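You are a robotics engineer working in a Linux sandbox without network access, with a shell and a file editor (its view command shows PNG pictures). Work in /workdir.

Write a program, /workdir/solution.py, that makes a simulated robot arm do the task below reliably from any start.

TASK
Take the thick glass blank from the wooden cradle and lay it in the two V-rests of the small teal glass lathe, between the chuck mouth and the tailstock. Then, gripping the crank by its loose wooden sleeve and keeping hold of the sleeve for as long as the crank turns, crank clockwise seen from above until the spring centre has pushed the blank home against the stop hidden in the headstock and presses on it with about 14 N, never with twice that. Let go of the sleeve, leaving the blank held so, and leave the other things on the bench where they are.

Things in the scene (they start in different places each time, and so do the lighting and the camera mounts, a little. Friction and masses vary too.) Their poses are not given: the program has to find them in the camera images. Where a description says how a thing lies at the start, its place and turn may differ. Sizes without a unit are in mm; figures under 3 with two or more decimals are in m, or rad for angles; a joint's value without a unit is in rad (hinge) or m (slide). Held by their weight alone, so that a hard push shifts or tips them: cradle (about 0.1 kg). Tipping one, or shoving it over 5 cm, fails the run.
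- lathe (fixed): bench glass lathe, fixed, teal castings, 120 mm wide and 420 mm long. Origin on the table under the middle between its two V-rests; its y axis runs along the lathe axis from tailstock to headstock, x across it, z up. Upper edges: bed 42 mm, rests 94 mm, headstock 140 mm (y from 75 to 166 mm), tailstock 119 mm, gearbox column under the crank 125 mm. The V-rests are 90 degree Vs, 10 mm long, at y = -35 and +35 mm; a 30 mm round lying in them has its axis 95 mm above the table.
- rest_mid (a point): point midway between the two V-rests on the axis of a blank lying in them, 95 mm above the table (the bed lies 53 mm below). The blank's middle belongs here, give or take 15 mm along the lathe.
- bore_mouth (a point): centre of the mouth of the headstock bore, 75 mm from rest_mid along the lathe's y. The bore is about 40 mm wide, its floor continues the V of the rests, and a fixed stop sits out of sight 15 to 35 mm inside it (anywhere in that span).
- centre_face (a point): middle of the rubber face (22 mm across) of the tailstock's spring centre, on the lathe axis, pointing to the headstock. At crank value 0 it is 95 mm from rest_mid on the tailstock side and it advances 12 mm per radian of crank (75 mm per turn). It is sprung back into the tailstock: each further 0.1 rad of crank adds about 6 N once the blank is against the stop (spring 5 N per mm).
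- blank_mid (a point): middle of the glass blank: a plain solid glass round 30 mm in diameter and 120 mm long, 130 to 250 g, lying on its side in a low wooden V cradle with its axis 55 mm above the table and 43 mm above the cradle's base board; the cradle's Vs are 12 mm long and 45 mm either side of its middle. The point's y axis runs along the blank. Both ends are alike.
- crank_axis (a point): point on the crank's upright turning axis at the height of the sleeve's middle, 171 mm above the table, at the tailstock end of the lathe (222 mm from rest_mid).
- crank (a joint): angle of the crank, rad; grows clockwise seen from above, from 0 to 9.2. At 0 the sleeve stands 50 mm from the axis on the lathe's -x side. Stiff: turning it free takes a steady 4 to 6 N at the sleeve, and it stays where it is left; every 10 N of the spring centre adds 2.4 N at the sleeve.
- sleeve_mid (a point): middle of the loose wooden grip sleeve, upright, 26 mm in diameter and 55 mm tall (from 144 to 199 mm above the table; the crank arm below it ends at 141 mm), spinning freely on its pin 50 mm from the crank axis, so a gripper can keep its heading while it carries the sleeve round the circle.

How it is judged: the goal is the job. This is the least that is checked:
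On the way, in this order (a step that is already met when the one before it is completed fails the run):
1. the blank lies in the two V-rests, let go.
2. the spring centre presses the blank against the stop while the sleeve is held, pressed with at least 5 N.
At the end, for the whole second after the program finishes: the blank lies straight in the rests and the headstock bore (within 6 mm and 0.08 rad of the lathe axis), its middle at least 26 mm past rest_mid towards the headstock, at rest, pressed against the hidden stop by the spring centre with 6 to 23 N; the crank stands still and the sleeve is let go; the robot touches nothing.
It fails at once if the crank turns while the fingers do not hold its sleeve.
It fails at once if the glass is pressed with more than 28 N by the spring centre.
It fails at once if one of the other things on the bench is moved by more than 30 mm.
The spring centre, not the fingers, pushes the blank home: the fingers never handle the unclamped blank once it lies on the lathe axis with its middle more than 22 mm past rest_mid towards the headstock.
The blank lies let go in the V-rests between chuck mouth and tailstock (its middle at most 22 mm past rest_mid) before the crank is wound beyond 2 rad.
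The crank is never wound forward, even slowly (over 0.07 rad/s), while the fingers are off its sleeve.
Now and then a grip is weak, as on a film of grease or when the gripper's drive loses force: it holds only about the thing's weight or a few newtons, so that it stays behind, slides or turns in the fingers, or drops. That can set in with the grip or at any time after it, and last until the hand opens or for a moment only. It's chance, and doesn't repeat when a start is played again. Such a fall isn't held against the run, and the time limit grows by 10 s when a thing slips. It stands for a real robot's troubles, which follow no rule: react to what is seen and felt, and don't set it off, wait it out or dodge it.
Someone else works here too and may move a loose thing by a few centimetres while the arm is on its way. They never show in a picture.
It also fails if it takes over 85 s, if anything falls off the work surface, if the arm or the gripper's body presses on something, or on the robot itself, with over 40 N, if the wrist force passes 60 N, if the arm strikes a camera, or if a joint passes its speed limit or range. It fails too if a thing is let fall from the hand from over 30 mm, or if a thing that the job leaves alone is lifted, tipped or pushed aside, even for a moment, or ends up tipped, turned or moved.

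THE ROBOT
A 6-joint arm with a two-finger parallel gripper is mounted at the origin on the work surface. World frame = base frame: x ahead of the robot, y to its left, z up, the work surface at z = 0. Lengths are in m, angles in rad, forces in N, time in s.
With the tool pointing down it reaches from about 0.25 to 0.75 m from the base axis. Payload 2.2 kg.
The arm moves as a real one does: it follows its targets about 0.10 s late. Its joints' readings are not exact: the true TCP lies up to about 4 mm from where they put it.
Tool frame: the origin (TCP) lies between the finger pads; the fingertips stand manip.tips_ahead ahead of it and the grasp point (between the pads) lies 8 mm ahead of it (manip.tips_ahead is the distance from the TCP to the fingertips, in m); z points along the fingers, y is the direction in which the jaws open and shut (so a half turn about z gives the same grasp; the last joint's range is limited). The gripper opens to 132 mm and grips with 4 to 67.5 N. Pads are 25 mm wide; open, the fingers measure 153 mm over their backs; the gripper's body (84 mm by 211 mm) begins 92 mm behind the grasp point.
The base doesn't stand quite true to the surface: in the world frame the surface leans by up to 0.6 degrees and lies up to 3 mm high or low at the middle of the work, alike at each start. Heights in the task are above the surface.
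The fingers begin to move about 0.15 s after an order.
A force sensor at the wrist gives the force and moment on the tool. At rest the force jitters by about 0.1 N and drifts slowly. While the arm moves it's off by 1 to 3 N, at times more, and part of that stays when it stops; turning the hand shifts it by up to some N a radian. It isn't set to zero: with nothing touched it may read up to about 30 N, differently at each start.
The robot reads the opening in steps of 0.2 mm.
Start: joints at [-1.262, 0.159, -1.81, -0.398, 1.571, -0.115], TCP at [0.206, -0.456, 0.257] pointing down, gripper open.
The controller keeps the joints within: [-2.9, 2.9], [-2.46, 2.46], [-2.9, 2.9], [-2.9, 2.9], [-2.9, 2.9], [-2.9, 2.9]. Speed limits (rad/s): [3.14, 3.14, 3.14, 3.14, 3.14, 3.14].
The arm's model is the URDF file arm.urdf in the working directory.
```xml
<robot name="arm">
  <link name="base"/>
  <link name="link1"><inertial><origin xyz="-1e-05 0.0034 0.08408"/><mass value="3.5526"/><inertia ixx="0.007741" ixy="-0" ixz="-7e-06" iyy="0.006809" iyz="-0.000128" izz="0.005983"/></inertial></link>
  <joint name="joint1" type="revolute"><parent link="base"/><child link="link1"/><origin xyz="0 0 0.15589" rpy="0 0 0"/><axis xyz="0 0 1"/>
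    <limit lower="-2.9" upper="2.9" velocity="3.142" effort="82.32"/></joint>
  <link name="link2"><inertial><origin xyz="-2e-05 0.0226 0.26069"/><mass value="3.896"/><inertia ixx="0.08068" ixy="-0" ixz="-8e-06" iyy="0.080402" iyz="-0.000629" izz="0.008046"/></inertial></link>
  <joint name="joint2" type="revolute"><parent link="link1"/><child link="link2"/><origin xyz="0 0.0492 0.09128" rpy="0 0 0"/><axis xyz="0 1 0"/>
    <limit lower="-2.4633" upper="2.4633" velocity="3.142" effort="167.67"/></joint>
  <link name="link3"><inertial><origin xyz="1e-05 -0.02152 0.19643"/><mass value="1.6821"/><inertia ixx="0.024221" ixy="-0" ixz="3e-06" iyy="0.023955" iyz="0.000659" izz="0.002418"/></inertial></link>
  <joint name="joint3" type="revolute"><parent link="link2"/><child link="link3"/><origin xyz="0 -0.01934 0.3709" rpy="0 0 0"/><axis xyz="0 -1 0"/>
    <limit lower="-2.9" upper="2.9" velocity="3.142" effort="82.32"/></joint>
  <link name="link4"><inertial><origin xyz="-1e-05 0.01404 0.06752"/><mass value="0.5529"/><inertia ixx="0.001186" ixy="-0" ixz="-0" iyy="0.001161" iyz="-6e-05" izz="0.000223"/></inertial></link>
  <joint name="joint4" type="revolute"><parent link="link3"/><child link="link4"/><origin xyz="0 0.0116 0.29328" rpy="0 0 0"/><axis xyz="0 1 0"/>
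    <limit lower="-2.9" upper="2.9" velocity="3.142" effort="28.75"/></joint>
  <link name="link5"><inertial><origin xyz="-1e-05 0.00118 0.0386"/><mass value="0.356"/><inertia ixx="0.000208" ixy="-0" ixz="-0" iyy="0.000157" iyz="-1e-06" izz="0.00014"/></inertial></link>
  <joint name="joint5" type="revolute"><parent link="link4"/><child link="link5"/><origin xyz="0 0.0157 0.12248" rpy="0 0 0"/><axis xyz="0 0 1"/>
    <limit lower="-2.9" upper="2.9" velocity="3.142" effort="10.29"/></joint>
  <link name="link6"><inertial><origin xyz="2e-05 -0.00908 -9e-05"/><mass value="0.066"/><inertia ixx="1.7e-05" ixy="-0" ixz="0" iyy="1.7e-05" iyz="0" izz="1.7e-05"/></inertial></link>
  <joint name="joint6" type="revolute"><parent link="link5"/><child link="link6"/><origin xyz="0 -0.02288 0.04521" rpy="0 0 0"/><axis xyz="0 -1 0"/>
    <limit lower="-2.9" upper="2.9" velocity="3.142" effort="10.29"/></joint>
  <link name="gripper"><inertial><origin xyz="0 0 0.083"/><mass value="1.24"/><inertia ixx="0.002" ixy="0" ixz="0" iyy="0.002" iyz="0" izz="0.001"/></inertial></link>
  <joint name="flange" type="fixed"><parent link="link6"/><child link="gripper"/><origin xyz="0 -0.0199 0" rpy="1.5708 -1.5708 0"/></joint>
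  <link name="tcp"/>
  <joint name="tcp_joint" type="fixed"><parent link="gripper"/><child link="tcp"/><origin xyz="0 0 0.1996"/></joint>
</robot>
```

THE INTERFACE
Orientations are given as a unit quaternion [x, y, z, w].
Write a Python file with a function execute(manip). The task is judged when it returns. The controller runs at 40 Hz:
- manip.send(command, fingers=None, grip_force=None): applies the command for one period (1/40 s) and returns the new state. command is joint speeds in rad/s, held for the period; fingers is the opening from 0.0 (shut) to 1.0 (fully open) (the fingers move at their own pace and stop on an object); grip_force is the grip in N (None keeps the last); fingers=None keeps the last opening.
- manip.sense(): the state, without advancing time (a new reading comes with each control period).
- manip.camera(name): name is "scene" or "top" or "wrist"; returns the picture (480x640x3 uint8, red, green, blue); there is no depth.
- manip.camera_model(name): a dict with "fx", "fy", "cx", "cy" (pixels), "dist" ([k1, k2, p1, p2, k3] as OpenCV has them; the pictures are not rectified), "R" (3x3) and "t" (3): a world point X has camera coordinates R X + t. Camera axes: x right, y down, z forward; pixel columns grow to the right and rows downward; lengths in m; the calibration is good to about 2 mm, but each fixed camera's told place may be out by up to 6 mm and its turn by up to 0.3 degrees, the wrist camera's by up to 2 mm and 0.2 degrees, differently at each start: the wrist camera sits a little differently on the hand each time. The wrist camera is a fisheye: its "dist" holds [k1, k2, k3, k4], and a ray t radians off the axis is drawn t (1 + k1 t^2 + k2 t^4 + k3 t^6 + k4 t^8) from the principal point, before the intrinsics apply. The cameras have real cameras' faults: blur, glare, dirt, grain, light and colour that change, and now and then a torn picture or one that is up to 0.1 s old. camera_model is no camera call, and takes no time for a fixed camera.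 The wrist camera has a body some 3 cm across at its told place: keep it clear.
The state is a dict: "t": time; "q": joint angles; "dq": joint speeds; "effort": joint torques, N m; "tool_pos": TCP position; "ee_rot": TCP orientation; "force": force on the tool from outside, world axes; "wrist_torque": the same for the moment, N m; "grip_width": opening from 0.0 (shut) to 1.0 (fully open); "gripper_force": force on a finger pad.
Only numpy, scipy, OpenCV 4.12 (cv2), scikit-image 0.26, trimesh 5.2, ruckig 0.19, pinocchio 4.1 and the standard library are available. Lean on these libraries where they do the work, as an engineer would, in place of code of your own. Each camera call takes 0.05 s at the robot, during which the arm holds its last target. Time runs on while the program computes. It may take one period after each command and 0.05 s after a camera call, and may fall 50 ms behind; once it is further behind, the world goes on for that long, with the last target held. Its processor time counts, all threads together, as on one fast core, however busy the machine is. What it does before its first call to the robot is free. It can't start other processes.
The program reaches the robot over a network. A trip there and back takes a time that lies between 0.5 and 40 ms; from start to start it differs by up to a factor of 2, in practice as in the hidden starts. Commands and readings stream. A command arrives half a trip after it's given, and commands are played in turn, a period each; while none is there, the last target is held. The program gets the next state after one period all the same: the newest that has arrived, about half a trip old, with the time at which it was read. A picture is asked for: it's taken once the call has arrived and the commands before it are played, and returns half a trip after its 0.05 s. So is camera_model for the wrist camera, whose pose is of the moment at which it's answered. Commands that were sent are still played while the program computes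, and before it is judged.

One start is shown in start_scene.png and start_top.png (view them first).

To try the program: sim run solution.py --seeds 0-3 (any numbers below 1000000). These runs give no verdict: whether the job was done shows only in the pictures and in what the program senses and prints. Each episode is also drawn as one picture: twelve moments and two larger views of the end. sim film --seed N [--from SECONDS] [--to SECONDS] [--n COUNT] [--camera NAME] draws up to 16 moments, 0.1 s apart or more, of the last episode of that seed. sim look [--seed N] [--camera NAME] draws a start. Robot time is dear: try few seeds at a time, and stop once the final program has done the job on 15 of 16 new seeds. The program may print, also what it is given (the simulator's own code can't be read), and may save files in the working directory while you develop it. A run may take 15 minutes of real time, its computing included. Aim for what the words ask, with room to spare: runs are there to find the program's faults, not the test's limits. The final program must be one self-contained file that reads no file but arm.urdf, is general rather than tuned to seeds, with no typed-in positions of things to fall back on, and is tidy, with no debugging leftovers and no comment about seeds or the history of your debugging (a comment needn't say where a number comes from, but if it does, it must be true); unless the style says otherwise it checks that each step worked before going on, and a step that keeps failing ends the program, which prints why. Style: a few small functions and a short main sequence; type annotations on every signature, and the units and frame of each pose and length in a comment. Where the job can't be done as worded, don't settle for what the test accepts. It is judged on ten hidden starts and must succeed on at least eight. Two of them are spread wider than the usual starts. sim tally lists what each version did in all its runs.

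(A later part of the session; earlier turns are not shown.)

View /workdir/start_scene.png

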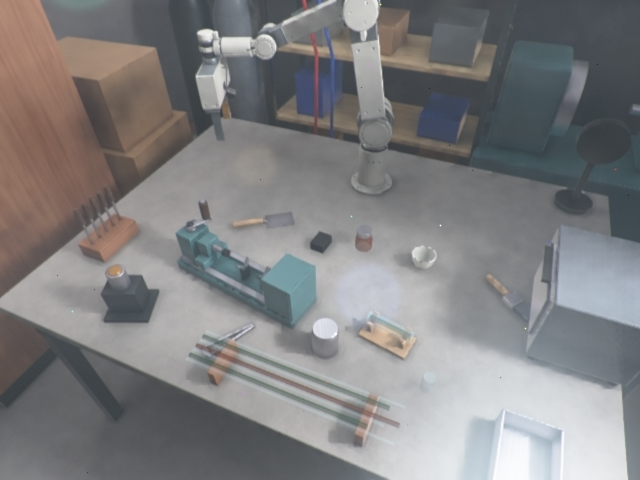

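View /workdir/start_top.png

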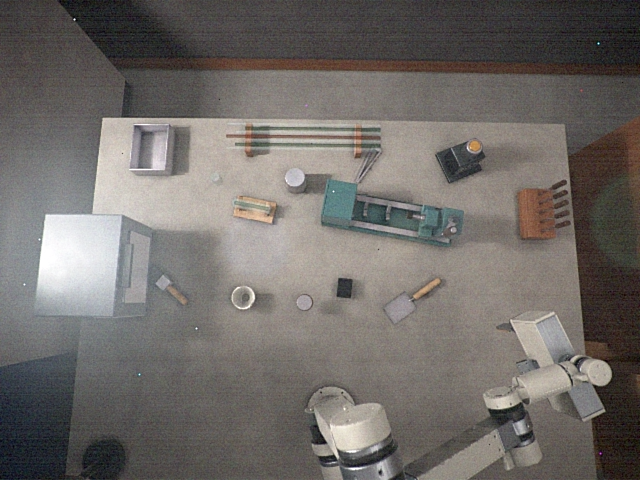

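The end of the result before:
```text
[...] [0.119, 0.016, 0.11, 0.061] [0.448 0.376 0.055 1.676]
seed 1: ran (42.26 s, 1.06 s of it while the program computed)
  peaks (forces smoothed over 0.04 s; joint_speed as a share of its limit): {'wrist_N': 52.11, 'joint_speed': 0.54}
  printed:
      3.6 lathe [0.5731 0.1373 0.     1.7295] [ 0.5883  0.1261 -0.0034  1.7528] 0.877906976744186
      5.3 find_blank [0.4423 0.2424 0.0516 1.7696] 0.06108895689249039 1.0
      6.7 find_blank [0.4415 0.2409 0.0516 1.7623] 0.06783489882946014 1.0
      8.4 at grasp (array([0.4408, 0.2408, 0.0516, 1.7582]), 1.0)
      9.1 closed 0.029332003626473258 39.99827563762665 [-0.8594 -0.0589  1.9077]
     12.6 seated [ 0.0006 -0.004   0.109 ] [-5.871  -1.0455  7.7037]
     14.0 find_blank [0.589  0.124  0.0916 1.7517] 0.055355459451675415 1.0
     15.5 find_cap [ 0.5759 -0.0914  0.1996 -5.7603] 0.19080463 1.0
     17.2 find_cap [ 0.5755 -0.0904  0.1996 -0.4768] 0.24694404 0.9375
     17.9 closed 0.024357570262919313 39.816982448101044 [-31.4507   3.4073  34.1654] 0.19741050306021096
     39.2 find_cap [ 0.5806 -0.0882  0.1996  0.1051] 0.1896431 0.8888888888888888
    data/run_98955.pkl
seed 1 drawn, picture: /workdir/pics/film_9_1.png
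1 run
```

```bash
cd /workdir; cat > dev/show.py <<'E'
import sys; sys.path.insert(0,'dev')
from plot import *; import pickle
log,shots,D=pickle.load(open(sys.argv[1],'rb')); t0,t1=map(float,sys.argv[2:4])
log=[l for l in log if t0<=l[0]['t']<=t1]
g=lambda k:np.array([l[0][k] for l in log]); t=g('t')
P=[('F',g('force')-g('force')[0]),('M',g('wrist_torque')-g('wrist_torque')[0]),('pos mm',(g('tool_pos')-g('tool_pos')[-1])*1000),('width, gforce',np.c_[np.minimum(g('grip_width')*132,60),g('gripper_force')])]
D=np.array(D)
if len(D) and D[-1,0]>t0 and D[0,0]<t1:
    I=lambda k:np.interp(t,D[:,0],D[:,k],np.nan,np.nan)
    P+=[('Ft Fr',np.c_[I(3),I(4)]),('angle',I(2)),('centre, lag',np.c_[I(5)-D[0,5],I(6)-D[0,6],I(7)-D[0,7],(I(1)-I(2))*.05]*1000)]
plot(t,P,'data/g0.png')
E
cat > dev/shots.py <<'E'
import sys,pickle,cv2,numpy as np
log,shots,D=pickle.load(open(sys.argv[1],'rb')); ims=[]
t0=float(sys.argv[2]) if len(sys.argv)>2 else 0
for n,m,fr,s in shots:
    if n=='wrist' and s['t']>t0:
        im=fr[0][:340,100:540,::-1].copy(); im=np.clip(im*(120/np.median(im)),0,255).astype(np.uint8); cv2.putText(im,'%.1f'%s['t'],(5,20),0,.6,(0,0,255),2); ims.append(im)
ims=ims[:16]; ims+=[ims[0]*0]*(-len(ims)%4)
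cv2.imwrite('data/g1.png',np.vstack([np.hstack(ims[i:i+4]) for i in range(0,len(ims),4)]))
E
python dev/show.py data/run_98955.pkl 17 40; cp data/g0.png data/g2.png; python dev/show.py data/run_98955.pkl 8.3 19;  python dev/shots.py data/run_98955.pkl
```

View /workdir/data/g2.png

View /workdir/data/g0.png

View /workdir/data/g1.png

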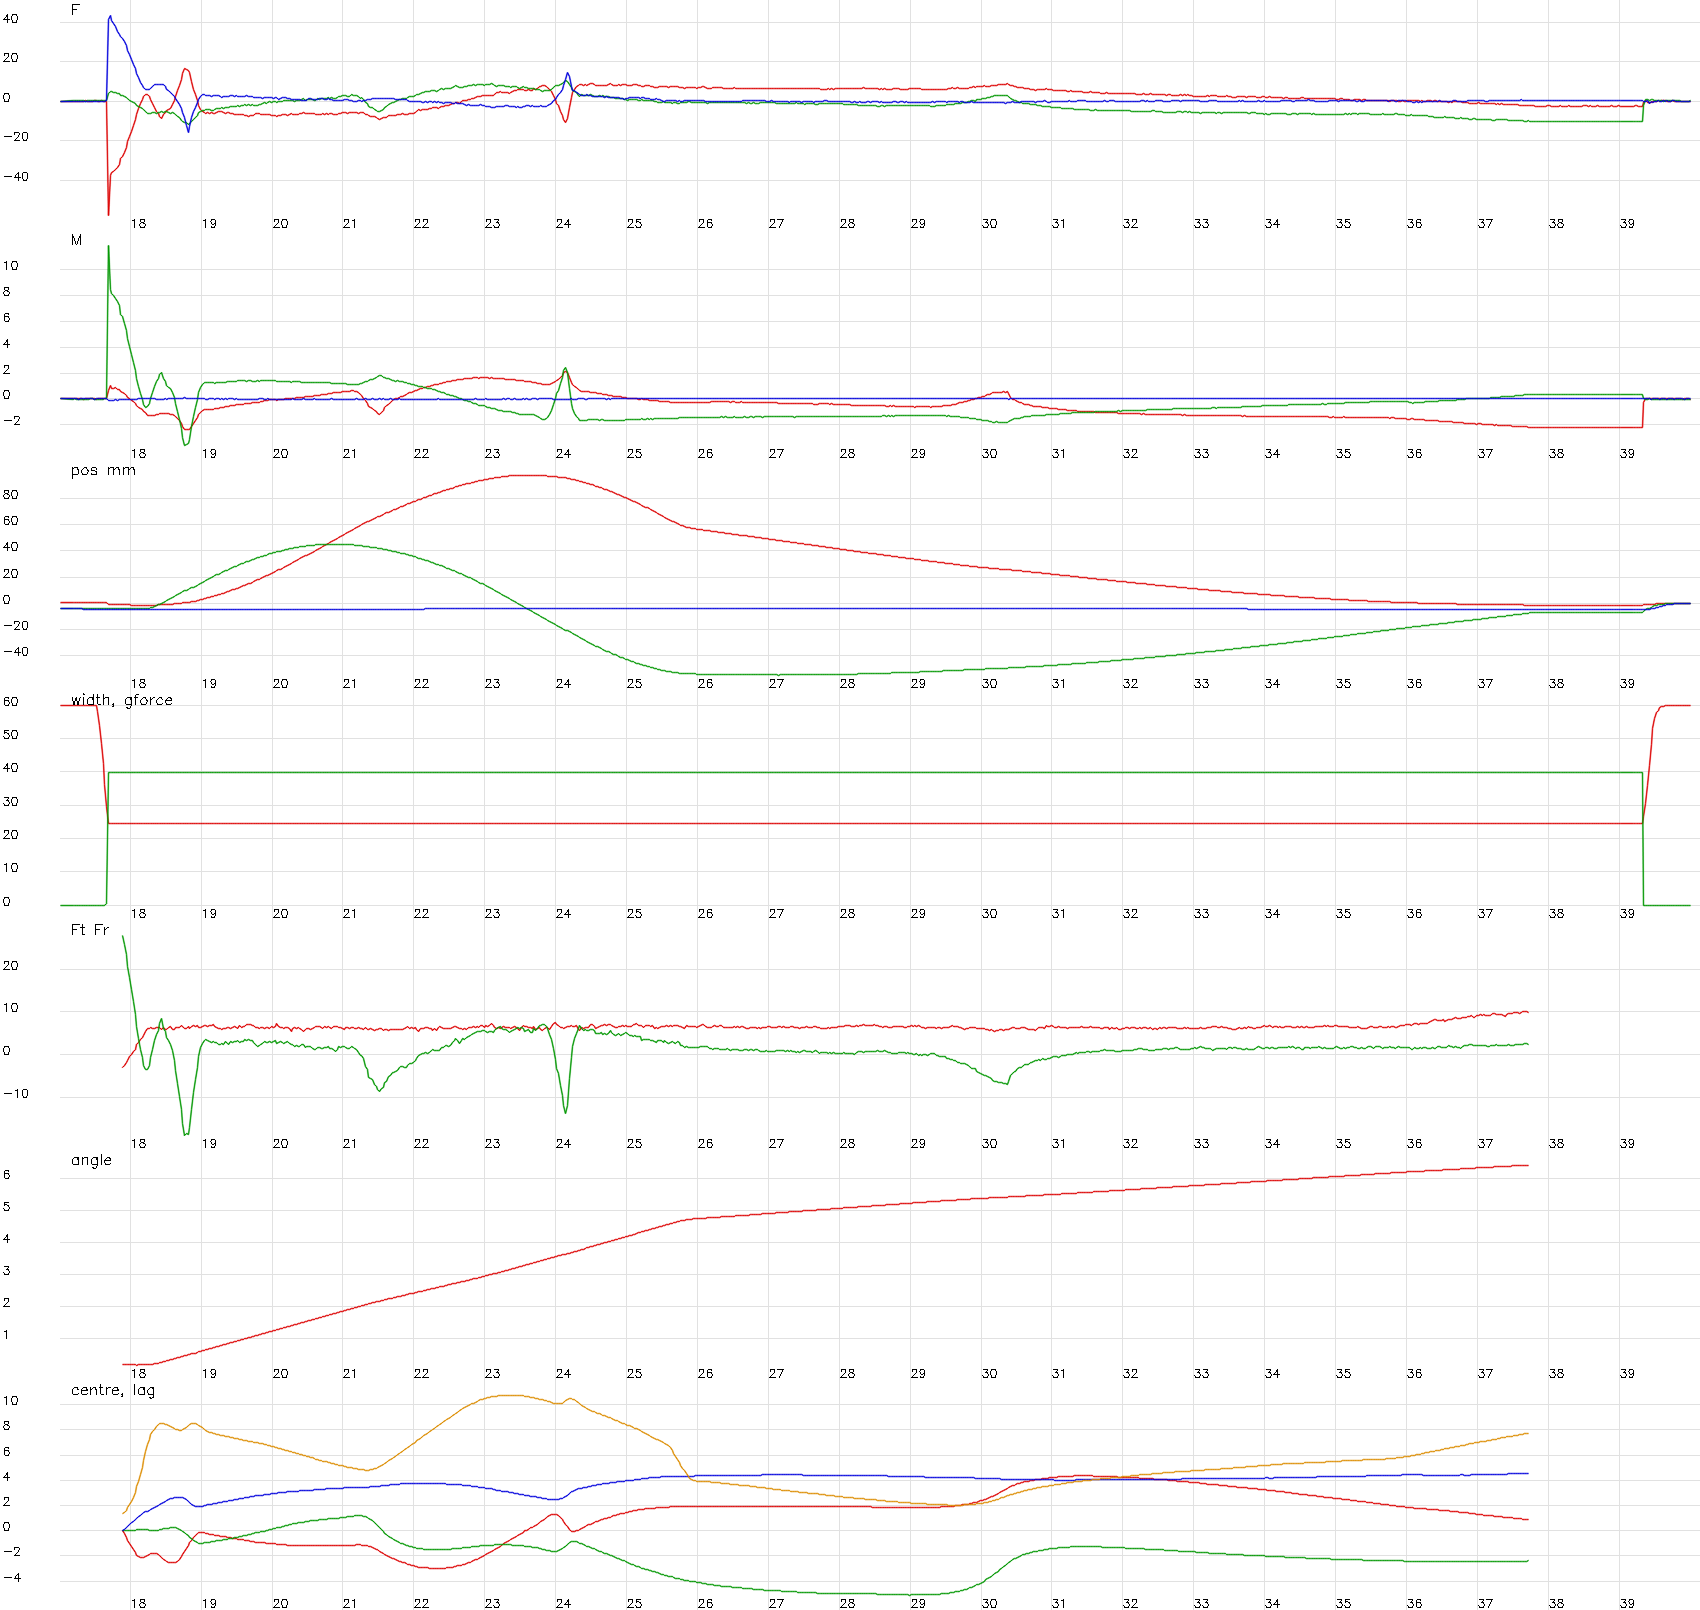

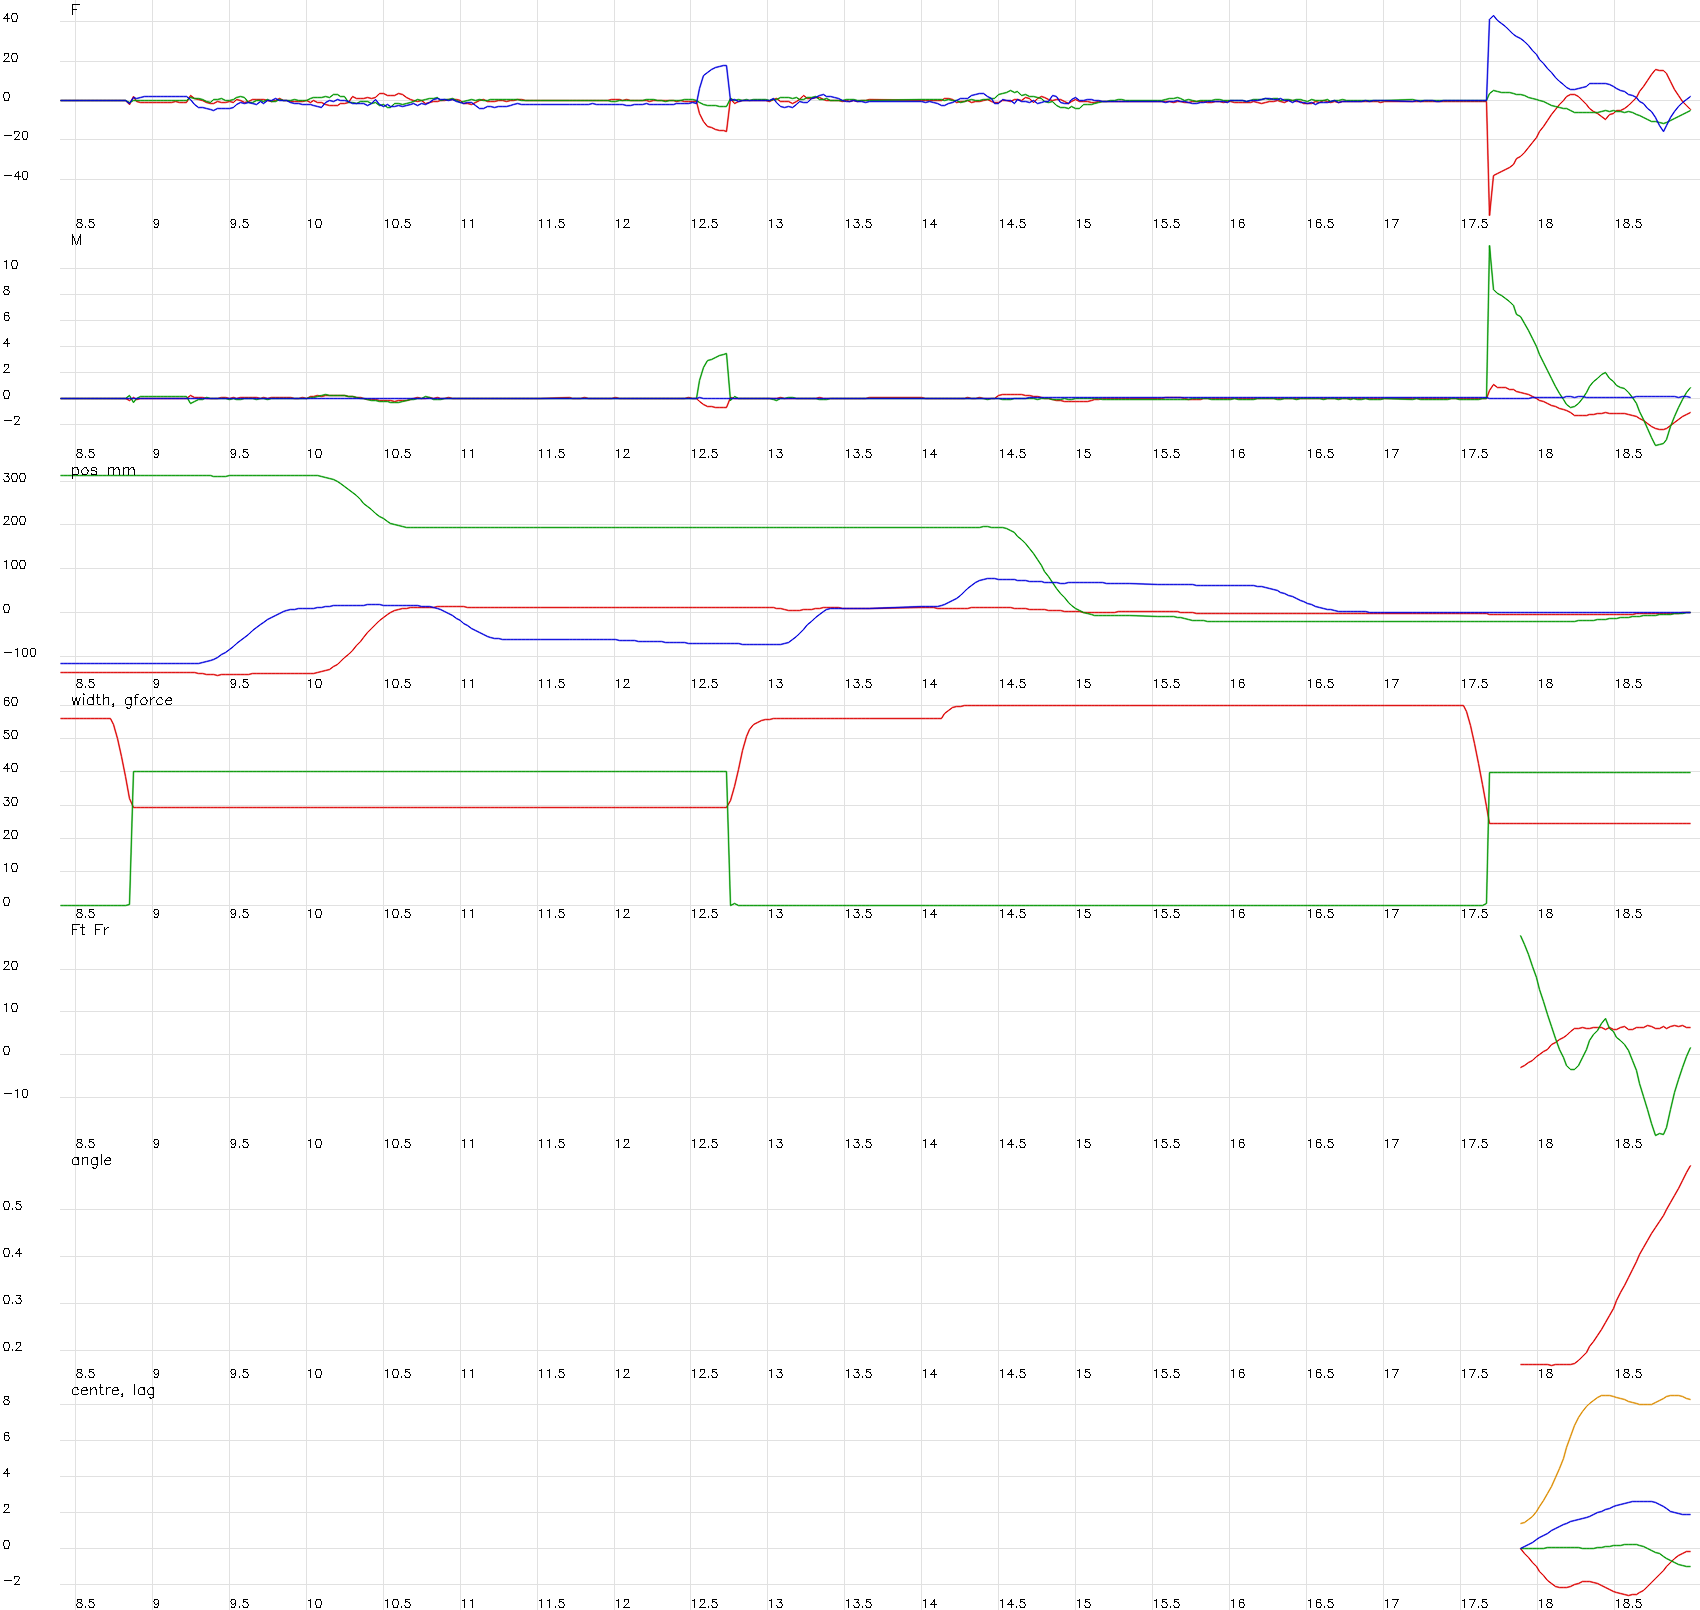

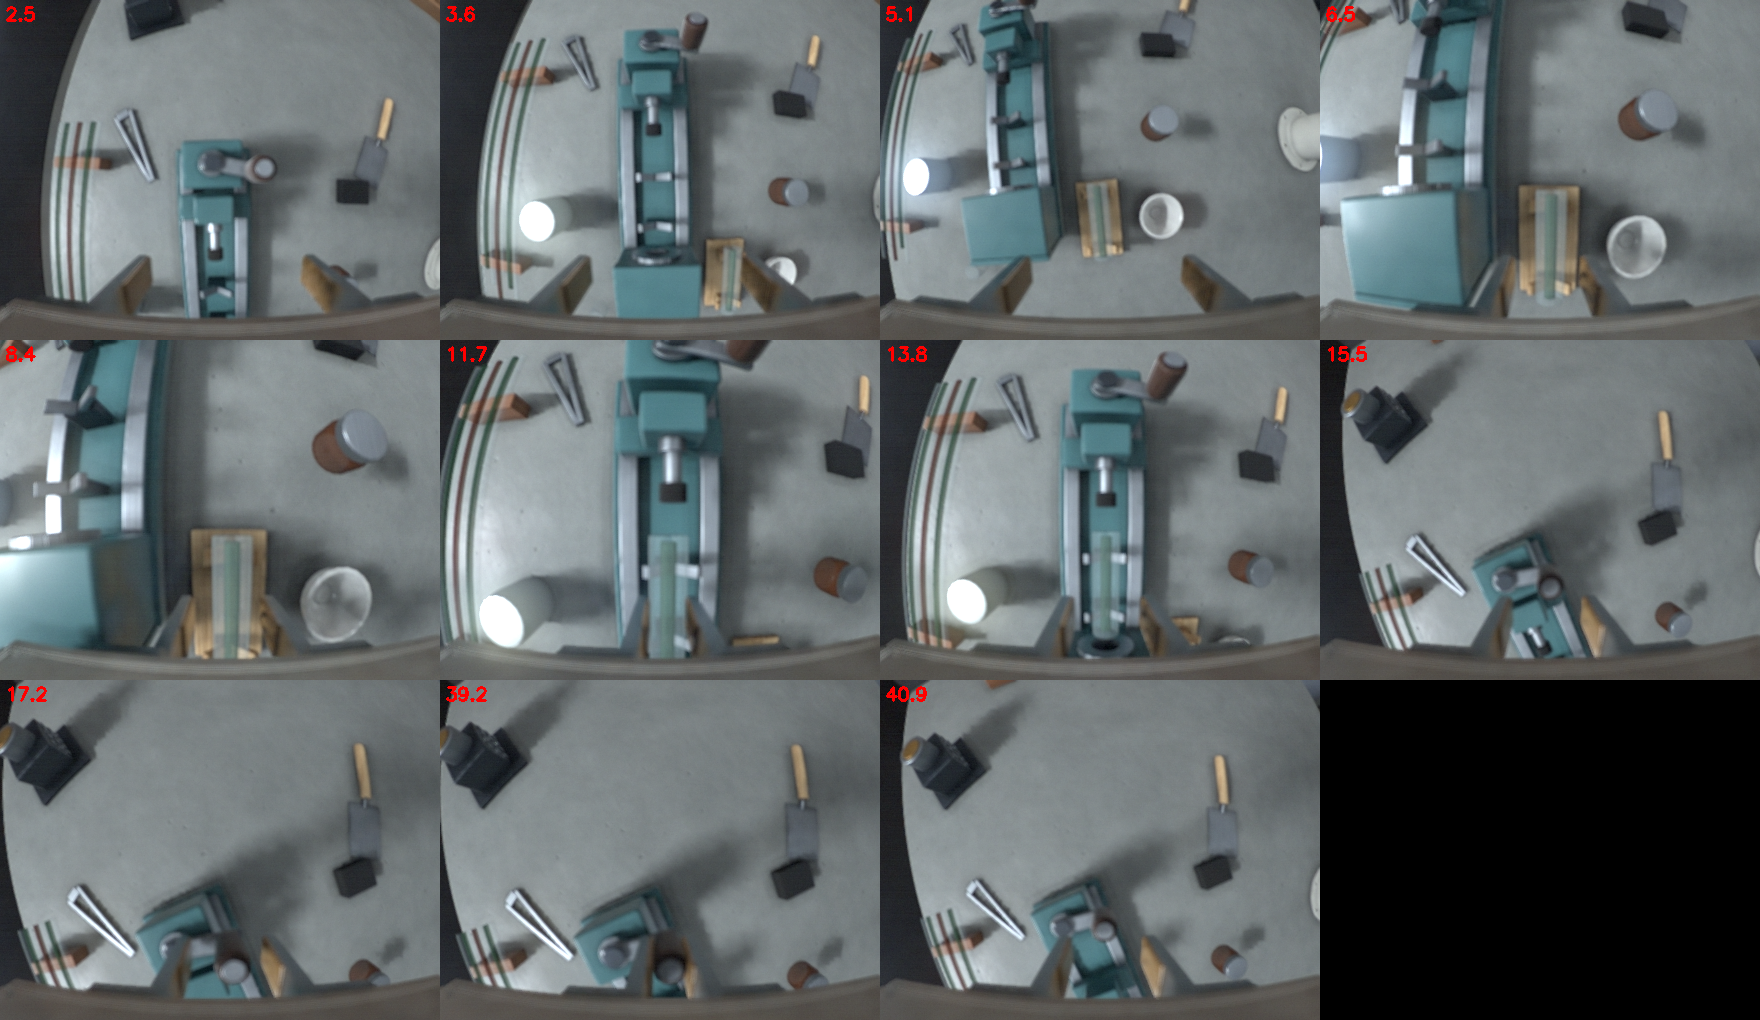

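```bash
cd /workdir; cat dev/all.py > dev/t.py; cat >> dev/t.py <<'E'
import pickle
from scipy.spatial.transform import Rotation as Ro
np.set_printoptions(precision=4,suppress=True,linewidth=150)
log,sh,D=pickle.load(open('data/run_98955.pkl','rb'))
lathe=np.array([0.5883,0.1261,-0.0034,1.7528])
for n,m,fr,s in sh[2:]:
    R=Ro.from_quat(s['ee_rot']).as_matrix(); h=np.arctan2(R[1,0],R[0,0]); H=np.append(s['tool_pos']+R[:,2]*.008,h); v=make_view(fr,m,True)
    print('%.1f'%s['t'],H,R[:,2],to_local(lathe,H[:3]))
    if 8<s['t']<12:
        for ch in GREEN,GREEN_ON_TEAL:
            p,k=fit_edges([v],H,CORE_EDGES,ch,(.01,.004),1e-4); print('   blank in hand',to_local(H,p[:3]),p[3]-h,k)
    if s['t']>15:
        c=find_cap(v,lathe,H,.015); print('   cap',to_local(H,c),crank_angle(lathe,c,0))
V=[make_view(fr,m,True) for n,m,fr,s in sh[2:4]]
a=spot_sleeve(V,lathe,np.arange(-.2,2.2,.03)); print(a); c=find_cap(V[0],lathe,sleeve_point(lathe,a),.02); print(crank_angle(lathe,c,0),to_local(lathe,c))
D=np.array(D); import sys; sys.path.insert(0,'dev'); from plot import *
k=D[:,2]>4.5; plot(D[k,2],[('Ft',D[k,3])],'data/g0.png',H=400)
E
python dev/t.py
```

View /workdir/data/g0.png

View /workdir/pics/film_9_1.png

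```text
2.5 [ 0.5955 -0.0016  0.2432 -1.4131] [ 0.0026 -0.0003 -1.    ] [-0.016  -0.1269  0.2466]
3.6 [ 0.5678  0.1681  0.2425 -1.4101] [ 0.0002  0.     -1.    ] [-0.0125  0.045   0.2459]
5.1 [ 0.4333  0.2516  0.2427 -1.4679] [ 0.0018  0.0008 -1.    ] [-0.1297  0.1515  0.2461]
6.5 [ 0.4438  0.2434  0.1112 -1.3716] [ 0.0058  0.0024 -1.    ] [-0.1209  0.1416  0.1146]
8.4 [ 0.4423  0.2412  0.0526 -1.3796] [ 0.0025  0.001  -1.    ] [-0.1228  0.1396  0.056 ]
   blank in hand [0.0015 0.0005 0.    ] -0.006404859178757105 1.0
   blank in hand [0.0014 0.0105 0.    ] 0.000880680444951043 0.9411764705882353
11.7 [ 0.5902  0.1214  0.1075 -1.3905] [ 0.0035  0.0004 -1.    ] [ 0.001  -0.0049  0.1109]
   blank in hand [-0.002  0.     0.   ] -0.004829962401506238 1.0
   blank in hand [-0.0019  0.      0.    ] -0.0024645822212852053 1.0
13.8 [ 0.589   0.1223  0.1813 -1.3884] [-0.0002 -0.     -1.    ] [-0.     -0.0039  0.1847]
15.5 [ 0.5803 -0.0804  0.2336 -1.7867] [ 0.0026 -0.0006 -1.    ] [-0.0453 -0.2017  0.237 ]
find_cap [ 0.576  -0.0915  0.1996 -5.7639] 0.18885249 1.0
   cap [ 0.0018  0.0117 -0.034 ] 0.19674773811387425
17.2 [ 0.5765 -0.0921  0.1689 -1.7895] [ 0.0028 -0.0007 -1.    ] [-0.0511 -0.2125  0.1723]
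find_cap [ 0.5753 -0.0902  0.1996 -5.7927] 0.24895239 0.9375
   cap [ 0.0015 -0.0017  0.0307] 0.22042278099907042
39.2 [ 0.5743 -0.0951  0.1685 -1.7949] [-0.0068 -0.004  -1.    ] [-0.0538 -0.2151  0.1719]
find_cap [ 0.5807 -0.0886  0.1996  0.2267] 0.18735091 1.0
   cap [-0.0048 -0.0078  0.0311] 0.25855266770474294
40.9 [ 0.5752 -0.0879  0.2434 -1.7884] [ 0.003  -0.0008 -1.    ] [-0.0516 -0.2081  0.2468]
find_cap [ 0.5763 -0.0951  0.1996  0.5735] 0.17232212 0.9375
   cap [-0.0026  0.0068 -0.0438] 0.12714143302991943
0.39999999999999997
find_cap [ 0.5754 -0.0914  0.1996 -5.88  ] 0.29175228 1.0
0.1971161905834844 [-0.052  -0.2116  0.203 ]
```

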